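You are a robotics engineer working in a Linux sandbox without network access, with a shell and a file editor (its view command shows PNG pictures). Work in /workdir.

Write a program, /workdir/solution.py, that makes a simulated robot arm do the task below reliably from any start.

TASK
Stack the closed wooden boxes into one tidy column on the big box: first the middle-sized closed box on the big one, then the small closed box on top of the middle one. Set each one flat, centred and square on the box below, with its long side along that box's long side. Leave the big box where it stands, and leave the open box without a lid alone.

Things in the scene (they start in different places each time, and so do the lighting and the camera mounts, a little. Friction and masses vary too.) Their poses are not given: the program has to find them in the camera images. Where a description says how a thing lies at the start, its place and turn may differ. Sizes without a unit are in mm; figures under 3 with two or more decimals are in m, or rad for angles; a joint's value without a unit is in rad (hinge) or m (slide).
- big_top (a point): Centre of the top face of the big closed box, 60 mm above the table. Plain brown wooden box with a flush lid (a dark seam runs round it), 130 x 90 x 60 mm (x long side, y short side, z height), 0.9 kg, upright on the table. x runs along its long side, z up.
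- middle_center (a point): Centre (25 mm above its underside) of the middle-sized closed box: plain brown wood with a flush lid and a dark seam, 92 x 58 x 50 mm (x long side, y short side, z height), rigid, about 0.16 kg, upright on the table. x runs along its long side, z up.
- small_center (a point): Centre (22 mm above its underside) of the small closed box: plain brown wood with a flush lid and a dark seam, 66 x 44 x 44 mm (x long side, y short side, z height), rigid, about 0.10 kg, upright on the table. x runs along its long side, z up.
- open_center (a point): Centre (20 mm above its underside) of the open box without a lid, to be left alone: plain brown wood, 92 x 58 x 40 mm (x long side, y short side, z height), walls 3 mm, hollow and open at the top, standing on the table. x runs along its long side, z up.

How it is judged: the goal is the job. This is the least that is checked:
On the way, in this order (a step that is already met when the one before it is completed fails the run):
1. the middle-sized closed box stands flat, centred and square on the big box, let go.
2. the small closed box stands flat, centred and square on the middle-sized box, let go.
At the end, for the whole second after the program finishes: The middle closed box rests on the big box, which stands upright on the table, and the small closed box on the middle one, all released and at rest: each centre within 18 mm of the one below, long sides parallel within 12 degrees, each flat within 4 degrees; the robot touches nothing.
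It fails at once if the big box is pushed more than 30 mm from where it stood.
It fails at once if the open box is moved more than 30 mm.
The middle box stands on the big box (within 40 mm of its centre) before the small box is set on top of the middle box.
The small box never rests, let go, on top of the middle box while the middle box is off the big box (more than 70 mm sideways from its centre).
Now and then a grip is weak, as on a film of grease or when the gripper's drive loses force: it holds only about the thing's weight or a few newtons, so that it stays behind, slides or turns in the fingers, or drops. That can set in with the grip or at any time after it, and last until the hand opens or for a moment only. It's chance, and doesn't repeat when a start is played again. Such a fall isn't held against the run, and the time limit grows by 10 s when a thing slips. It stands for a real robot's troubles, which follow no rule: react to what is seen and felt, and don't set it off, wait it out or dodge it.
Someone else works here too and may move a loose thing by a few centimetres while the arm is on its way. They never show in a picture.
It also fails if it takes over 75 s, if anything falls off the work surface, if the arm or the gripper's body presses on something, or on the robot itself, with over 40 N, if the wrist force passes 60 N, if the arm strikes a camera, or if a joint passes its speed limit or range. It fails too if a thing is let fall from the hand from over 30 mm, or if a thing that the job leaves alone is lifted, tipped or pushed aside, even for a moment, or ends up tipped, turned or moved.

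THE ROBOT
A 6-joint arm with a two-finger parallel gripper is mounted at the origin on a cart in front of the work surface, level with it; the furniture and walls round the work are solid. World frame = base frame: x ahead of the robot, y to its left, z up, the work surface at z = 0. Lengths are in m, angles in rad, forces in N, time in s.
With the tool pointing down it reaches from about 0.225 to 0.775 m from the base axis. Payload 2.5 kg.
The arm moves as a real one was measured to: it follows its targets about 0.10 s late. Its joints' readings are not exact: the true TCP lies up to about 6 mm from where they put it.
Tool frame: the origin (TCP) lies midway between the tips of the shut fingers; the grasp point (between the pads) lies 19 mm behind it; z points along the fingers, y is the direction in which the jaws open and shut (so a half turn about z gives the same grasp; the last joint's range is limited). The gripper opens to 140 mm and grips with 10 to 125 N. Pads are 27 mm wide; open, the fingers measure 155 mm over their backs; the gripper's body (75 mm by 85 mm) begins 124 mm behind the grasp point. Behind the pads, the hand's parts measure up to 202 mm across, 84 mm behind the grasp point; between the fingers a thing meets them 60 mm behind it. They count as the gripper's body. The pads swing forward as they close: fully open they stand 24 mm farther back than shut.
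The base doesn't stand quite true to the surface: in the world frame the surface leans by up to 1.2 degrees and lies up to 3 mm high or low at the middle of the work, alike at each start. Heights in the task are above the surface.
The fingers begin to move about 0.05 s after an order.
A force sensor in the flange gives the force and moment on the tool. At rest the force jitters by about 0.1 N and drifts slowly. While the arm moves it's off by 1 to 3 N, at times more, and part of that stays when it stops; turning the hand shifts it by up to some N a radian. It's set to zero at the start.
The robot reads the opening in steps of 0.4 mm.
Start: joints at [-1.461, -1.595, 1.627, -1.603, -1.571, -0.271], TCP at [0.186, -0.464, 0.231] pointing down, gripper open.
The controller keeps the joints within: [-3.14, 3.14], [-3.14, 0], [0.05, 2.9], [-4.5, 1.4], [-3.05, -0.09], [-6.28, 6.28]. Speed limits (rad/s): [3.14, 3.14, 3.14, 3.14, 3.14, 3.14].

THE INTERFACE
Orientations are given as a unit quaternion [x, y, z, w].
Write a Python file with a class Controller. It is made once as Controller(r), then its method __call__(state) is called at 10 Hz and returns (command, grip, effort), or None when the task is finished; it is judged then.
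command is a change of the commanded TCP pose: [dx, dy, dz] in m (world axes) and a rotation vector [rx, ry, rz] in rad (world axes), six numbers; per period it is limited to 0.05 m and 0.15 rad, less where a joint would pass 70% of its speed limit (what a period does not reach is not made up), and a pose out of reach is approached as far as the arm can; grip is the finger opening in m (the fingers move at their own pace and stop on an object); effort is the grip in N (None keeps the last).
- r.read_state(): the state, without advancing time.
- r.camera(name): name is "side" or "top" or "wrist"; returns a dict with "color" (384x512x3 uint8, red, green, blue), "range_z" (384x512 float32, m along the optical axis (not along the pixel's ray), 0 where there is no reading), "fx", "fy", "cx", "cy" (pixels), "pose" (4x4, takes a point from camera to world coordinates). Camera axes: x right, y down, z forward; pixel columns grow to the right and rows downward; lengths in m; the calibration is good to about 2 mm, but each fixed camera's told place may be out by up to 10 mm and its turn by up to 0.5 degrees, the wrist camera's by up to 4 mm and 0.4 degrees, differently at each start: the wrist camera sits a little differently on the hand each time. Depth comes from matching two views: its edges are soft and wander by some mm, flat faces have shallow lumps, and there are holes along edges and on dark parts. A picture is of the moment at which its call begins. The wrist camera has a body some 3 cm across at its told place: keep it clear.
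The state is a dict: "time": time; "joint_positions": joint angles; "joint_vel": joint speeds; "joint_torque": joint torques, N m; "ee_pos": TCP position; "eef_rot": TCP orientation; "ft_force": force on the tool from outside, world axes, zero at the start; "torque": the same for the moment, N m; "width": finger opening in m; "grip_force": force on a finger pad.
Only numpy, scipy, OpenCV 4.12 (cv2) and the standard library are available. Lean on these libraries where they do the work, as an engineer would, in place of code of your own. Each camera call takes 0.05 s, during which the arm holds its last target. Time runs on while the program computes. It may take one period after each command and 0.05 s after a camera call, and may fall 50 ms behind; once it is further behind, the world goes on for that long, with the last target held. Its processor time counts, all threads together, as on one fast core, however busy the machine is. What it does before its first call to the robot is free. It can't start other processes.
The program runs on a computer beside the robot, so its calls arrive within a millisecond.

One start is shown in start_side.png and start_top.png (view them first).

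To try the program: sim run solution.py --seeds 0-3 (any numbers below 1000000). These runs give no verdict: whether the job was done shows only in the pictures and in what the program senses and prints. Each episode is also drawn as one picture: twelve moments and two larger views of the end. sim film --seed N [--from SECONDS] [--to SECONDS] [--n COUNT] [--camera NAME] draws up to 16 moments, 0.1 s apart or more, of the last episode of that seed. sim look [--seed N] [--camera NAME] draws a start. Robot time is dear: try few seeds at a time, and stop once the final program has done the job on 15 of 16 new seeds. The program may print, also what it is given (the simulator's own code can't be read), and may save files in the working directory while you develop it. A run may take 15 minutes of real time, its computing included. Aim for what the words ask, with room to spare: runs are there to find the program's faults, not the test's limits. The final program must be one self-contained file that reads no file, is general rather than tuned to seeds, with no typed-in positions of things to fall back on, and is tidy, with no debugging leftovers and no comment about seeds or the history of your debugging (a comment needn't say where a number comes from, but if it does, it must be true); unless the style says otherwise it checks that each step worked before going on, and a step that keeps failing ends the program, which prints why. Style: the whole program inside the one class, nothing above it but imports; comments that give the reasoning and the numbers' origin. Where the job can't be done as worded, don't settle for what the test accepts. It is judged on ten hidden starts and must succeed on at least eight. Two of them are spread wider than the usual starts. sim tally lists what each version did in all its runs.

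```bash
cd /workdir; ls -la; sim --help; nproc; python3 -V
```

View /workdir/start_side.png

View /workdir/start_top.png

```text
total 596
drwxr-xr-x  3 agent agent   4096 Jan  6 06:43 .
drwxr-xr-x 23 root  root    4096 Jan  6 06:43 ..
drwxr-xr-x  2 agent agent   4096 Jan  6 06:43 pics
-rw-r--r--  1 agent agent 341320 Jan  1  1970 start_side.png
-rw-r--r--  1 agent agent 252435 Jan  1  1970 start_top.png
usage: sim [-h] {run,look,film,tally} ...

positional arguments:
  {run,look,film,tally}

options:
  -h, --help            show this help message and exit
4
Python 3.13.15
```

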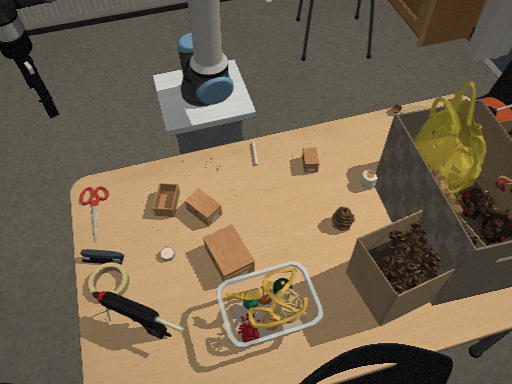

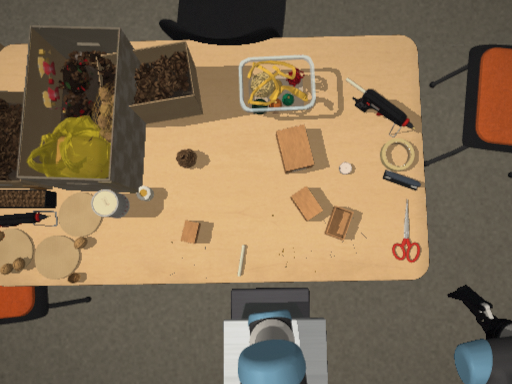

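```bash
cd /workdir; for c in run look film tally; do sim $c --help; done; ls pics; python3 -c "import cv2,scipy,numpy;print(cv2.__version__,scipy.__version__,numpy.__version__)"; python3 -c "import matplotlib"; for s in 1 2 3 4 5 6; do sim look --seed $s --camera top; done; ls pics
```

```text
usage: sim run [-h] [--seeds SEEDS] [--film] program

positional arguments:
  program

options:
  -h, --help     show this help message and exit
  --seeds SEEDS
  --film
usage: sim look [-h] [--seed SEED] [--camera CAMERA]

options:
  -h, --help       show this help message and exit
  --seed SEED
  --camera CAMERA
usage: sim film [-h] [--seed SEED] [--from START] [--to STOP] [--n N]
                [--camera CAMERA]

options:
  -h, --help       show this help message and exit
  --seed SEED
  --from START
  --to STOP
  --n N
  --camera CAMERA
usage: sim tally [-h] [program]

positional arguments:
  program

options:
  -h, --help  show this help message and exit
4.12.0 1.16.1 2.3.5
picture: /workdir/pics/look_1.png
picture: /workdir/pics/look_2.png
picture: /workdir/pics/look_3.png
picture: /workdir/pics/look_4.png
picture: /workdir/pics/look_5.png
picture: /workdir/pics/look_6.png
look_1.png
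look_2.png
look_3.png
look_4.png
look_5.png
look_6.png
Traceback (most recent call last):
  File "<string>", line 1, in <module>
    import matplotlib
ModuleNotFoundError: No module named 'matplotlib'
```

```bash
cd /workdir; for s in 7 8 9 10 11 12; do sim look --seed $s --camera top; done; python3 -c "
import cv2,numpy as np
im=[cv2.imread(f'pics/look_{i}.png') for i in range(1,13)]
print(im[0].shape)
cv2.imwrite('m.png',np.vstack([np.hstack(im[i:i+3]) for i in (0,3,6,9)]))"
```

View /workdir/m.png

```text
picture: /workdir/pics/look_7.png
picture: /workdir/pics/look_8.png
picture: /workdir/pics/look_9.png
picture: /workdir/pics/look_10.png
picture: /workdir/pics/look_11.png
picture: /workdir/pics/look_12.png
(384, 512, 3)
```

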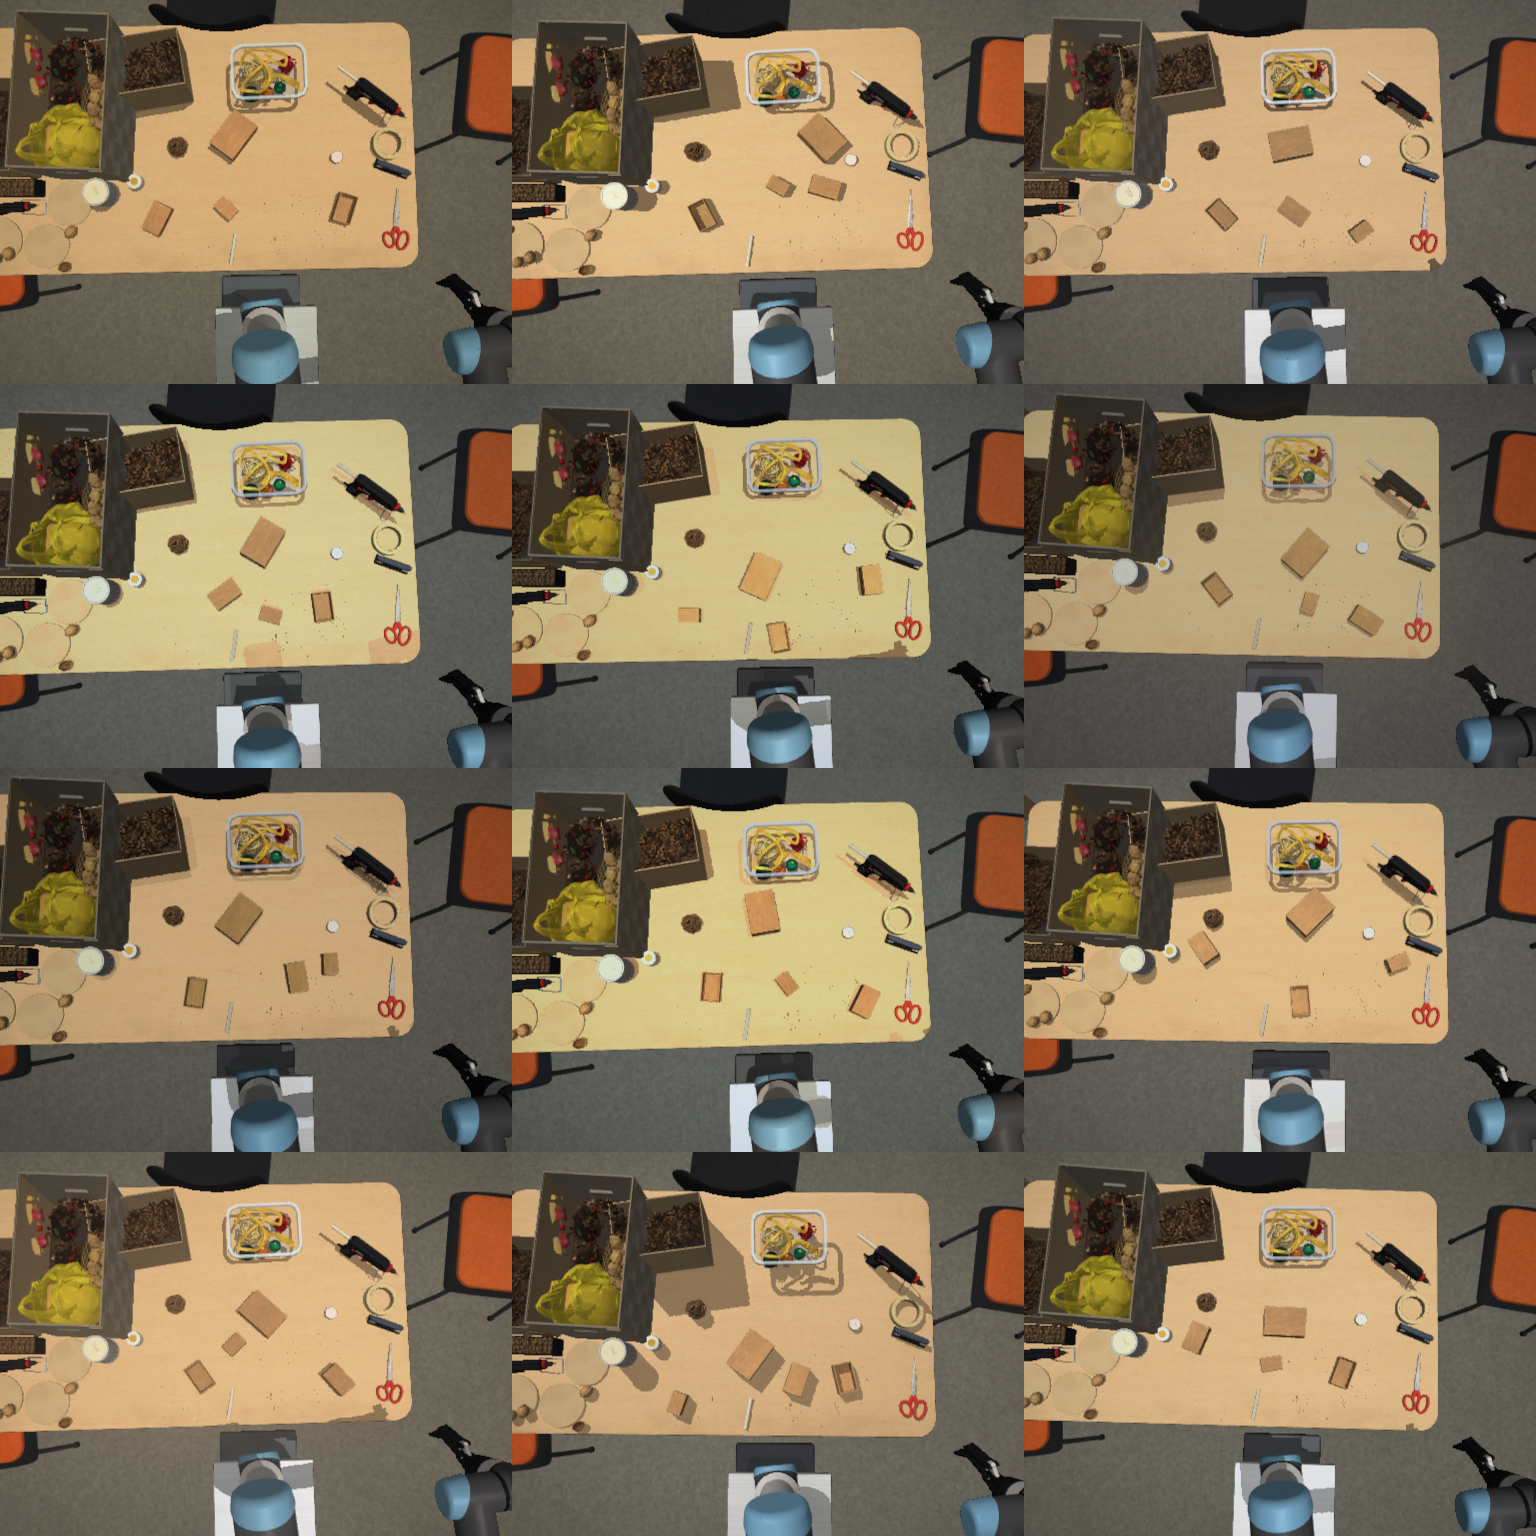

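```bash
cd /workdir; mkdir -p data; cat > probe.py <<'E'
import numpy as np, pickle, time
from scipy.spatial.transform import Rotation as R
class Controller:
    def __init__(s,r):
        s.r=r; s.g=s.run(); s.log=[]; s.shots=[]
    def __call__(s,st):
        s.st=st; s.log.append(st)
        return next(s.g,None)
    def shot(s,*n):
        for c in n: s.shots.append((c,s.r.read_state(),s.r.camera(c)))
    def go(s,p,rot,n,w=.14):
        p0=s.p.copy(); r0=s.R; rv=(rot*r0.inv()).as_rotvec(); last=0
        for i in range(1,n+1):
            u=i/n; u=u*u*(3-2*u)
            yield np.r_[(np.array(p)-p0)*(u-last),rv*(u-last)],w,40
            last=u
        s.p=np.array(p); s.R=rot
        for i in range(5): yield np.zeros(6),w,40
        print(s.st['time'],p,s.st['ee_pos'],(R.from_quat(s.st['eef_rot'])*rot.inv()).as_rotvec(),s.st['joint_positions'],s.st['ft_force'],s.st['width'])
    def run(s):
        print(s.st)
        s.p=np.array(s.st['ee_pos']); s.R=R.from_quat(s.st['eef_rot']); R0=s.R
        print(R0.as_matrix())
        s.shot('top','side','wrist')
        print(s.shots[-1][2]['pose'])
        yield from s.go([.40,-.15,.25],R.from_euler('z',.6)*R0,20)
        s.shot('wrist','top','side')
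        yield from s.go([.42,0.1,.22],R.from_euler('z',1.2)*R0,12,.09)
        s.shot('wrist')
        yield from s.go([.45,-0.1,.15],R.from_euler('z',1.2)*R0,12,.0)
        s.shot('wrist','side')
        pickle.dump((s.log,s.shots),open('data/p%d.pkl'%(time.time()*1000%1e9),'wb'))
E
sim run probe.py --seeds 1-2; ls data
```

```text
seed 1: ran (7.65 s)
  peaks (forces smoothed over 0.04 s; joint_speed as a share of its limit): {'wrist_N': 1.24, 'joint_speed': 0.24}
  printed:
    {'time': 0.0, 'joint_positions': array([-1.4613  , -1.5945  ,  1.6272  , -1.603512, -1.5708  , -0.271296]), 'joint_vel': array([-0.0006223 ,  0.00052658, -0.00302963,  0.00048838,  0.00249986,
            0.00213173]), 'joint_torque': array([ 4.43888506e-02, -2.30761746e+01, -2.36729585e+01, -2.65825463e+00,
            3.93691115e-03,  3.01882762e-02]), 'ee_pos': array([ 0.18583778, -0.46419473,  0.23120006]), 'eef_rot': array([ 8.28147378e-01, -5.60510411e-01,  3.67601409e-06,  7.16047267e-06]), 'ft_force': array([0., 0., 0.]), 'torque': array([0.01072043, 0.00714654, 0.00403958]), 'grip_force': 0.0, 'width': 0.13986}
    [[ 3.71656159e-01 -9.28370454e-01 -1.93847610e-06]
     [-9.28370454e-01 -3.71656159e-01 -1.59807417e-05]
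     [ 1.41156018e-05  7.73896500e-06 -1.00000000e+00]]
    [[-9.28192881e-01 -3.64180264e-01 -7.63590920e-02  2.05341823e-01]
     [-3.72098135e-01  9.07896963e-01  1.93044249e-01 -5.30384415e-01]
     [-9.76717721e-04  2.07595373e-01 -9.78214295e-01  4.54102823e-01]
     [ 0.00000000e+00  0.00000000e+00  0.00000000e+00  1.00000000e+00]]
    2.65 [0.4, -0.15, 0.25] [ 0.40000372 -0.14998434  0.25000093] [3.53391044e-05 1.16295107e-06 1.20000670e-05] [-0.677808 -1.774764  1.737312 -1.533336 -1.570776 -0.087816] [ 1.71570817  2.90073032 -0.03273933] 0.13986
    4.5 [0.42, 0.1, 0.22] [0.42000031 0.10000391 0.21999787] [3.63633105e-06 1.08315753e-05 6.69669828e-12] [-0.081828 -1.763136  1.804728 -1.612392 -1.5708   -0.091824] [2.1982517  5.97948393 0.15358808] 0.089964
    6.25 [0.45, -0.1, 0.15] [ 0.44999202 -0.09999484  0.14999328] [-1.96250204e-06  2.91452334e-05 -3.06021897e-11] [-0.5136   -1.664868  1.902456 -1.808376 -1.570812 -0.523596] [1.78909922 6.94398618 0.17970702] 0.0
seed 2: ran (7.73 s, 0.08 s of it while the program computed)
  peaks (forces smoothed over 0.04 s; joint_speed as a share of its limit): {'wrist_N': 1.24, 'joint_speed': 0.24}; upsets: ['middle_box was moved 19 mm at 5.7 s']
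  printed:
    {'time': 0.0, 'joint_positions': array([-1.461288, -1.5945  ,  1.627212, -1.6035  , -1.570812, -0.271284]), 'joint_vel': array([-0.00094871, -0.00110766,  0.00087007,  0.00154172,  0.00123156,
           -0.00207683]), 'joint_torque': array([ 3.74816386e-02, -2.31047243e+01, -2.36902545e+01, -2.66371025e+00,
           -2.89147291e-02, -2.33035005e-02]), 'ee_pos': array([ 0.18583833, -0.4641846 ,  0.23119296]), 'eef_rot': array([ 8.28147378e-01, -5.60510411e-01, -8.66740243e-06,  1.90324800e-06]), 'ft_force': array([0., 0., 0.]), 'torque': array([-0.00016457,  0.00155744,  0.00117446]), 'grip_force': 0.0, 'width': 0.13986}
    [[ 3.71656159e-01 -9.28370454e-01 -1.64893538e-05]
     [-9.28370454e-01 -3.71656159e-01  6.56399890e-06]
     [-1.22221925e-05  1.28686783e-05 -1.00000000e+00]]
    [[-9.28192940e-01 -3.64180121e-01 -7.63590551e-02  2.05344895e-01]
     [-3.72097987e-01  9.07897029e-01  1.93044227e-01 -5.30382518e-01]
     [-9.76710777e-04  2.07595339e-01 -9.78214302e-01  4.54102052e-01]
     [ 0.00000000e+00  0.00000000e+00  0.00000000e+00  1.00000000e+00]]
    2.7333 [0.4, -0.15, 0.25] [ 0.39999848 -0.15001475  0.24999829] [-3.09332976e-06 -1.00069777e-06  2.87293870e-11] [-0.677844 -1.77474   1.7373   -1.533348 -1.570812 -0.08784 ] [ 0.06679903  0.63312423 -0.1028628 ] 0.13986
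    4.5833 [0.42, 0.1, 0.22] [0.41999571 0.09999601 0.22000137] [-1.39095263e-05 -1.53162018e-06  2.40001440e-05] [-0.081828 -1.763136  1.804716 -1.612368 -1.570824 -0.091848] [-0.17940201  1.88676369  0.46559055] 0.089964
    6.3333 [0.45, -0.1, 0.15] [ 0.44999906 -0.10000149  0.14999833] [ 2.43339446e-05 -8.93181471e-06  1.19998110e-05] [-0.513624 -1.664856  1.902432 -1.808364 -1.570788 -0.523632] [-0.27631267  2.67971748  0.0409909 ] 0.0
seed 1 drawn, picture: /workdir/pics/film_2_1.png
seed 2 drawn, picture: /workdir/pics/film_2_2.png
2 run
p217942998.pkl
p217945961.pkl
```

```bash
cd /workdir; cat > v.py <<'E'
import pickle,sys,cv2,numpy as np
log,shots=pickle.load(open(sys.argv[1],'rb'))
def cloud(c):
    v,u=np.mgrid[:384,:512]; z=c['range_z']
    P=np.dstack([(u-c['cx'])/c['fx']*z,(v-c['cy'])/c['fy']*z,z])
    return P@c['pose'][:3,:3].T+c['pose'][:3,3]
rows=[]
for n,st,c in shots:
    print(n,c['fx'],c['fy'],c['cx'],c['cy'],c['pose'][:3,3])
    P=cloud(c); h=cv2.applyColorMap(np.clip((P[...,2]+.02)/.1*255,0,255).astype('u1'),cv2.COLORMAP_TURBO); h[c['range_z']==0]=0
    rows.append(np.hstack([c['color'][...,::-1],h]))
rows=[rows[i] for i in (0,1,3,4,6,7)]
cv2.imwrite('m.png',np.vstack([np.hstack(rows[i:i+2]) for i in (0,2,4)]))
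E
python3 v.py data/p217942998.pkl
```

View /workdir/m.png

View /workdir/pics/film_2_2.png

```text
top 435.19422923757537 435.19422923757537 253.30962297325843 194.03566696860628 [0.40092864 0.06682565 1.37847666]
side 465.6036367796013 465.6036367796013 249.99994630684776 187.54772521189403 [ 1.2732605  -0.13698001  1.15978958]
wrist 282.3511845621077 282.3511845621077 256.01824726065286 194.87673318695278 [ 0.20534182 -0.53038441  0.45410282]
wrist 282.3511845621077 282.3511845621077 256.01824726065286 194.87673318695278 [ 0.45347372 -0.19361392  0.47290255]
top 435.19422923757537 435.19422923757537 253.30962297325843 194.03566696860628 [0.40092864 0.06682565 1.37847666]
side 465.6036367796013 465.6036367796013 249.99994630684776 187.54772521189403 [ 1.2732605  -0.13698001  1.15978958]
wrist 282.3511845621077 282.3511845621077 256.01824726065286 194.87673318695278 [0.48876232 0.09419911 0.4429023 ]
wrist 282.3511845621077 282.3511845621077 256.01824726065286 194.87673318695278 [ 0.51876245 -0.10580391  0.37290185]
side 465.6036367796013 465.6036367796013 249.99994630684776 187.54772521189403 [ 1.2732605  -0.13698001  1.15978958]
```

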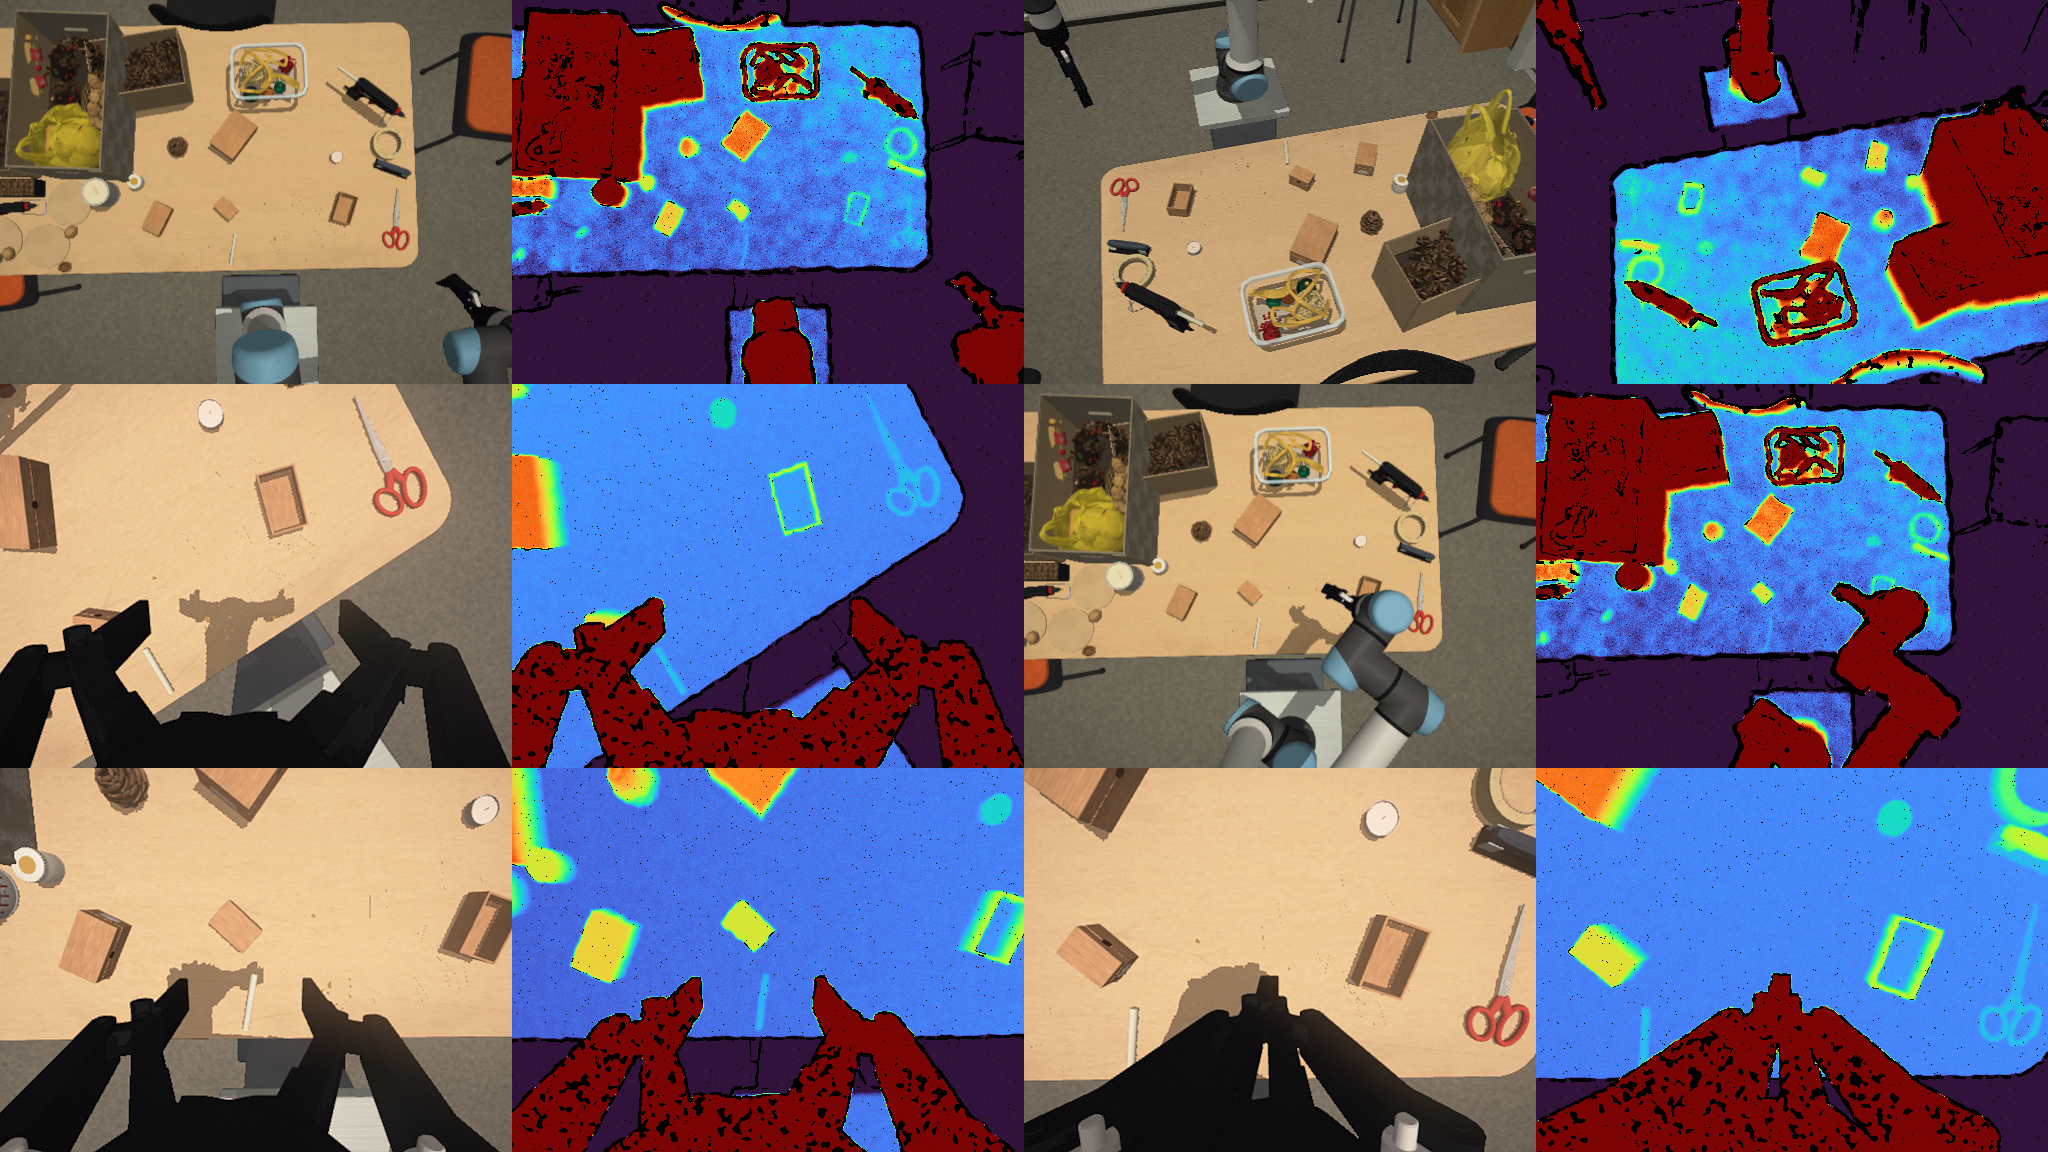

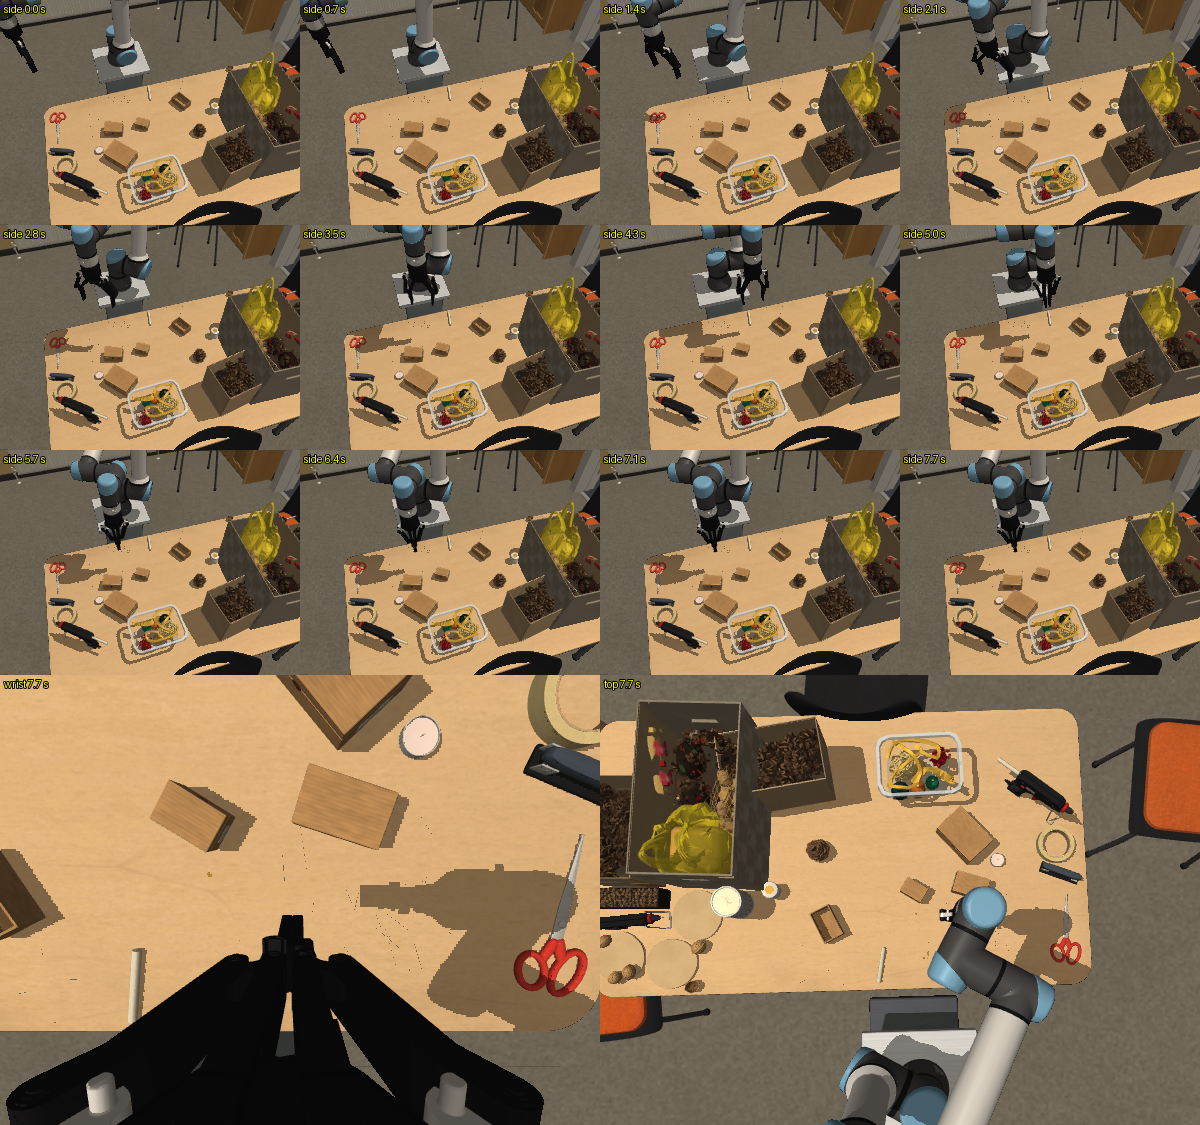

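```bash
cd /workdir; cat > a.py <<'E'
import pickle,sys,cv2,numpy as np,glob
from scipy.spatial.transform import Rotation as R
np.set_printoptions(precision=4,suppress=True,linewidth=150)
def cloud(c):
    v,u=np.mgrid[:384,:512]; z=c['range_z']
    P=np.dstack([(u-c['cx'])/c['fx']*z,(v-c['cy'])/c['fy']*z,z])
    return P@c['pose'][:3,:3].T+c['pose'][:3,3]
for f in sorted(glob.glob('data/p*.pkl')):
  log,shots=pickle.load(open(f,'rb'))
  for n,st,c in shots:
    P=cloud(c); m=(c['range_z']>0)&(abs(P[...,2])<.03)&(P[...,0]>.28)&(P[...,0]<.8)&(abs(P[...,1])<.4)
    p=P[m]
    if len(p)<1000: continue
    A=np.c_[p[:,:2]-[.5,0],np.ones(len(p))]; k=np.ones(len(p),bool)
    for t in(.01,.005,.004,.004):
        w=np.linalg.lstsq(A[k],p[k,2],rcond=None)[0]; e=p[:,2]-A@w; k=abs(e)<t
    print(n,w,e[k].std())
log,shots=pickle.load(open('data/p217942998.pkl','rb'))
for i in (3,6,7):
    n,st,c=shots[i]; P=cloud(c)[c['range_z']>0]; T=(P-st['ee_pos'])@R.from_quat(st['eef_rot']).as_matrix()
    print('w',st['width'],(c['pose'][:3,3]-st['ee_pos'])@R.from_quat(st['eef_rot']).as_matrix())
    for z in np.arange(.005,-.15,-.01):
        q=T[(T[:,2]<z)&(T[:,2]>z-.01)]
        if len(q)>10: print(round(z,3),len(q),'x',np.percentile(q[:,0],[2,98]),'y',np.percentile(q[:,1],[1,99]),'in',np.percentile(abs(q[:,1]),1).round(4))
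for s in log[18:50]: print(round(s['time'],2),s['ee_pos'],s['ft_force'],s['width'])
P=cloud(shots[0][2]); 
for y in np.arange(.2,.62,.03):
    print(round(y,2),np.array([np.max(P[...,2][(abs(P[...,0]-x)<.025)&(abs(P[...,1]-y)<.015)&(shots[0][2]['range_z']>0)],initial=0) for x in np.arange(.3,.95,.05)]).round(2))
c=shots[6][2];P=cloud(c)
h=cv2.applyColorMap(np.clip((P[...,2]-.03)/.03*255,0,255).astype('u1'),cv2.COLORMAP_TURBO)
cv2.imwrite('m.png',cv2.resize(np.vstack([c['color'][120:230,40:290,::-1],h[120:230,40:290]]),None,fx=5,fy=5,interpolation=0))
E
python3 a.py
```

View /workdir/m.png

```text
top [ 0.0112 -0.0068 -0.0046] 0.002133607588799111
side [ 0.0102 -0.0145 -0.0012] 0.002096299570111737
wrist [ 0.0151 -0.0001  0.003 ] 0.0010606539371239424
wrist [ 0.0058 -0.001  -0.0026] 0.001012116807671506
top [ 0.0109 -0.0066 -0.0044] 0.0021271586171127182
side [ 0.0105 -0.0148 -0.0012] 0.0020802536623440292
wrist [ 0.0001 -0.0057 -0.0055] 0.0009526582906714294
wrist [ 0.0026 -0.0027 -0.0034] 0.000901168142149537
side [ 0.0113 -0.0138 -0.0013] 0.0021174051077338506
top [ 0.0131 -0.01    0.0007] 0.0021420108584096014
side [ 0.0167 -0.0074 -0.0122] 0.0020860275476794585
wrist [ 0.0114 -0.0036 -0.0003] 0.0009493331464436213
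wrist [ 0.005  -0.0054 -0.0041] 0.0009599951837715664
top [ 0.0117 -0.0106  0.001 ] 0.002155378733207603
side [ 0.0164 -0.0076 -0.0122] 0.002092964146524016
wrist [ 0.0021 -0.0099 -0.0056] 0.000970283235681391
wrist [ 0.0049 -0.007  -0.0046] 0.0008456987318754038
side [ 0.0164 -0.0071 -0.0124] 0.002096975171986749
w 0.13986 [ 0.0687  0.0065 -0.2229]
0.005 18 x [-0.0751  0.0045] y [-0.1278  0.0819] in 0.0749
-0.005 29 x [-0.1335  0.0066] y [-0.1479  0.12  ] in 0.032
-0.015 72 x [-0.0689  0.0106] y [-0.093   0.0837] in 0.0536
-0.025 287 x [-0.0412  0.0118] y [-0.0937  0.1011] in 0.0671
-0.035 450 x [-0.0254  0.012 ] y [-0.0897  0.0749] in 0.0671
-0.045 525 x [-0.0155  0.0121] y [-0.0955  0.0902] in 0.0672
-0.055 568 x [-0.0188  0.0122] y [-0.109   0.0989] in 0.0673
-0.065 731 x [-0.0358  0.0125] y [-0.1098  0.1095] in 0.067
-0.075 701 x [-0.0286  0.0123] y [-0.1107  0.1027] in 0.0653
-0.085 815 x [-0.0291  0.0173] y [-0.1083  0.1026] in 0.0568
-0.095 2323 x [-0.0165  0.0161] y [-0.1005  0.0963] in 0.0609
-0.105 2186 x [-0.0153  0.0111] y [-0.0991  0.0946] in 0.0486
-0.115 2450 x [-0.0169  0.0113] y [-0.094   0.0902] in 0.0181
-0.125 3281 x [-0.0122  0.0112] y [-0.0877  0.0854] in 0.0286
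-0.135 3823 x [-0.011   0.0148] y [-0.0783  0.0807] in 0.0052
-0.145 7125 x [-0.0055  0.016 ] y [-0.0699  0.0747] in 0.0006
w 0.089964 [ 0.0687  0.0065 -0.2229]
0.005 42 x [-0.1487  0.0097] y [-0.1864  0.1628] in 0.0459
-0.005 84 x [-0.1075  0.0118] y [-0.1192  0.1241] in 0.0336
-0.015 212 x [-0.078   0.0126] y [-0.1178  0.0523] in 0.0423
-0.025 274 x [-0.0653  0.0125] y [-0.1095  0.0958] in 0.0422
-0.035 306 x [-0.0511  0.0125] y [-0.0956  0.0811] in 0.0423
-0.045 389 x [-0.0253  0.0124] y [-0.0866  0.0819] in 0.0423
-0.055 452 x [-0.0351  0.0121] y [-0.0907  0.0786] in 0.0424
-0.065 575 x [-0.04    0.0142] y [-0.0899  0.0854] in 0.0417
-0.075 837 x [-0.0379  0.0172] y [-0.085   0.0766] in 0.041
-0.085 2176 x [-0.0148  0.0113] y [-0.076   0.0713] in 0.0392
-0.095 1431 x [-0.0231  0.0112] y [-0.0777  0.0725] in 0.0319
-0.105 1917 x [-0.0183  0.0112] y [-0.073   0.0699] in 0.0288
-0.115 2346 x [-0.0162  0.0113] y [-0.0745  0.0679] in 0.0233
-0.125 3002 x [-0.013   0.0113] y [-0.0699  0.0663] in 0.0196
-0.135 3421 x [-0.0117  0.0157] y [-0.0694  0.0653] in 0.0037
-0.145 6440 x [-0.0055  0.016 ] y [-0.0663  0.0622] in 0.0007
w 0.0 [ 0.0687  0.0065 -0.2229]
0.005 24 x [-0.0889  0.0115] y [-0.1124  0.0381] in 0.0003
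-0.005 55 x [-0.0401  0.0123] y [-0.0477  0.021 ] in 0.0001
-0.015 82 x [-0.0745  0.0119] y [-0.105   0.0434] in 0.0003
-0.025 96 x [-0.0547  0.0118] y [-0.0827  0.0432] in 0.0001
-0.035 141 x [-0.0739  0.0119] y [-0.1097  0.1185] in 0.0003
-0.045 150 x [-0.0667  0.0126] y [-0.0981  0.0848] in 0.0001
-0.055 207 x [-0.026   0.0152] y [-0.0505  0.0467] in 0.0002
-0.065 712 x [-0.019   0.0173] y [-0.0474  0.0317] in 0.0004
-0.075 1431 x [-0.0112  0.0112] y [-0.0404  0.0286] in 0.0002
-0.085 1315 x [-0.0128  0.0111] y [-0.0428  0.0384] in 0.0007
-0.095 1629 x [-0.012  0.011] y [-0.0534  0.0377] in 0.0016
-0.105 2098 x [-0.0115  0.0112] y [-0.0474  0.0407] in 0.0021
-0.115 2702 x [-0.0113  0.0111] y [-0.0499  0.0429] in 0.0028
-0.125 2966 x [-0.0109  0.0116] y [-0.0559  0.0475] in 0.0051
-0.135 4103 x [-0.0091  0.0158] y [-0.0535  0.0505] in 0.0035
-0.145 6188 x [-0.0048  0.016 ] y [-0.0589  0.0554] in 0.0008
1.95 [ 0.3875 -0.1685  0.2489] [ 2.8183  3.2592 -0.4456] 0.13986
2.05 [ 0.3941 -0.1587  0.2495] [2.0324 3.0285 0.1088] 0.13986
2.15 [ 0.3982 -0.1527  0.2499] [ 2.0324  3.572  -0.3366] 0.13986
2.25 [ 0.3997 -0.1504  0.25  ] [ 2.4129  2.9826 -0.1092] 0.13986
2.35 [ 0.4  -0.15  0.25] [ 1.8788  2.7215 -0.094 ] 0.13986
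2.45 [ 0.4  -0.15  0.25] [ 1.8398  2.8276 -0.0905] 0.13986
2.55 [ 0.4  -0.15  0.25] [ 1.7749  2.767  -0.0771] 0.13986
2.65 [ 0.4  -0.15  0.25] [ 1.7157  2.9007 -0.0327] 0.13986
2.9 [ 0.4001 -0.1487  0.2498] [ 1.5019  2.2652 -0.4673] 0.130032
3.0 [ 0.4006 -0.1423  0.2489] [ 1.2878  1.3796 -0.3634] 0.10508400000000001
3.1 [ 0.4019 -0.1281  0.2473] [ 1.9478  1.766  -0.1025] 0.089964
3.2 [ 0.4037 -0.1073  0.2448] [ 3.4202  2.499  -0.9378] 0.089964
3.3 [ 0.4059 -0.0814  0.2418] [ 2.086   3.3977 -0.5202] 0.089964
3.4 [ 0.4083 -0.0523  0.2383] [2.7338 2.8205 0.258 ] 0.089964
3.5 [ 0.4108 -0.0216  0.2346] [ 1.7355  4.4024 -0.4265] 0.089964
3.6 [0.4132 0.0088 0.231 ] [ 2.3261  4.4139 -1.5304] 0.089964
3.7 [0.4154 0.0374 0.2276] [ 2.1022  4.8772 -1.1183] 0.089964
3.8 [0.4173 0.0623 0.2246] [ 3.2243  5.8132 -0.0207] 0.089964
3.9 [0.4187 0.0819 0.2222] [ 1.387   6.4218 -0.4938] 0.089964
4.0 [0.4195 0.0943 0.2207] [ 1.936   6.9984 -0.6679] 0.089964
4.1 [0.4199 0.0992 0.2201] [ 2.0336  6.6244 -0.5773] 0.089964
4.2 [0.42 0.1  0.22] [ 2.1642  5.823  -0.064 ] 0.089964
4.3 [0.42 0.1  0.22] [ 1.9484  5.9152 -0.0776] 0.089964
4.4 [0.42 0.1  0.22] [ 2.1     5.7728 -0.0358] 0.089964
4.5 [0.42 0.1  0.22] [2.1983 5.9795 0.1536] 0.089964
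4.65 [0.4202 0.099  0.2197] [2.3132 5.9953 0.2764] 0.080136
4.75 [0.421  0.0938 0.2178] [2.3751 7.5851 0.7308] 0.055188
4.85 [0.4228 0.0825 0.2139] [2.5869 7.3351 0.6562] 0.030240000000000003
4.95 [0.4254 0.0659 0.2081] [ 1.4012  6.3861 -0.0184] 0.005292000000000001
5.05 [0.4286 0.0452 0.2008] [0.9649 6.8225 0.1234] 0.0
5.15 [0.4321 0.0219 0.1927] [2.1161 6.4412 0.6926] 0.0
5.25 [ 0.4358 -0.0027  0.1841] [ 1.9923  7.4468 -1.3226] 0.0
0.2 [0.   0.   0.   0.   0.   0.   0.   0.01 0.   0.   0.   0.   0.  ]
0.23 [0.   0.   0.   0.   0.   0.   0.01 0.   0.   0.01 0.18 0.15 0.15]
0.26 [0.   0.   0.   0.   0.   0.   0.04 0.05 0.03 0.   0.18 0.15 0.16]
0.29 [0.01 0.   0.   0.04 0.   0.   0.05 0.06 0.04 0.   0.18 0.15 0.16]
0.32 [0.   0.   0.05 0.05 0.01 0.   0.01 0.04 0.02 0.01 0.18 0.16 0.16]
0.35 [0.   0.02 0.05 0.05 0.04 0.   0.   0.   0.   0.   0.18 0.16 0.16]
0.38 [0.   0.   0.05 0.04 0.01 0.04 0.   0.   0.   0.18 0.18 0.17 0.16]
0.41 [0.   0.   0.01 0.   0.04 0.29 0.28 0.28 0.29 0.29 0.29 0.29 0.29]
0.44 [0.   0.   0.   0.   0.03 0.29 0.29 0.29 0.29 0.28 0.28 0.26 0.27]
0.47 [0.   0.   0.   0.04 0.11 0.28 0.26 0.26 0.24 0.25 0.25 0.2  0.2 ]
0.5 [0.   0.   0.   0.1  0.11 0.32 0.36 0.29 0.27 0.21 0.21 0.19 0.19]
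0.53 [0.   0.   0.   0.09 0.11 0.33 0.36 0.34 0.29 0.23 0.18 0.18 0.2 ]
0.56 [0.   0.   0.   0.02 0.1  0.36 0.35 0.34 0.27 0.22 0.19 0.2  0.2 ]
0.59 [0.   0.   0.01 0.01 0.04 0.39 0.39 0.33 0.27 0.19 0.26 0.29 0.2 ]
```

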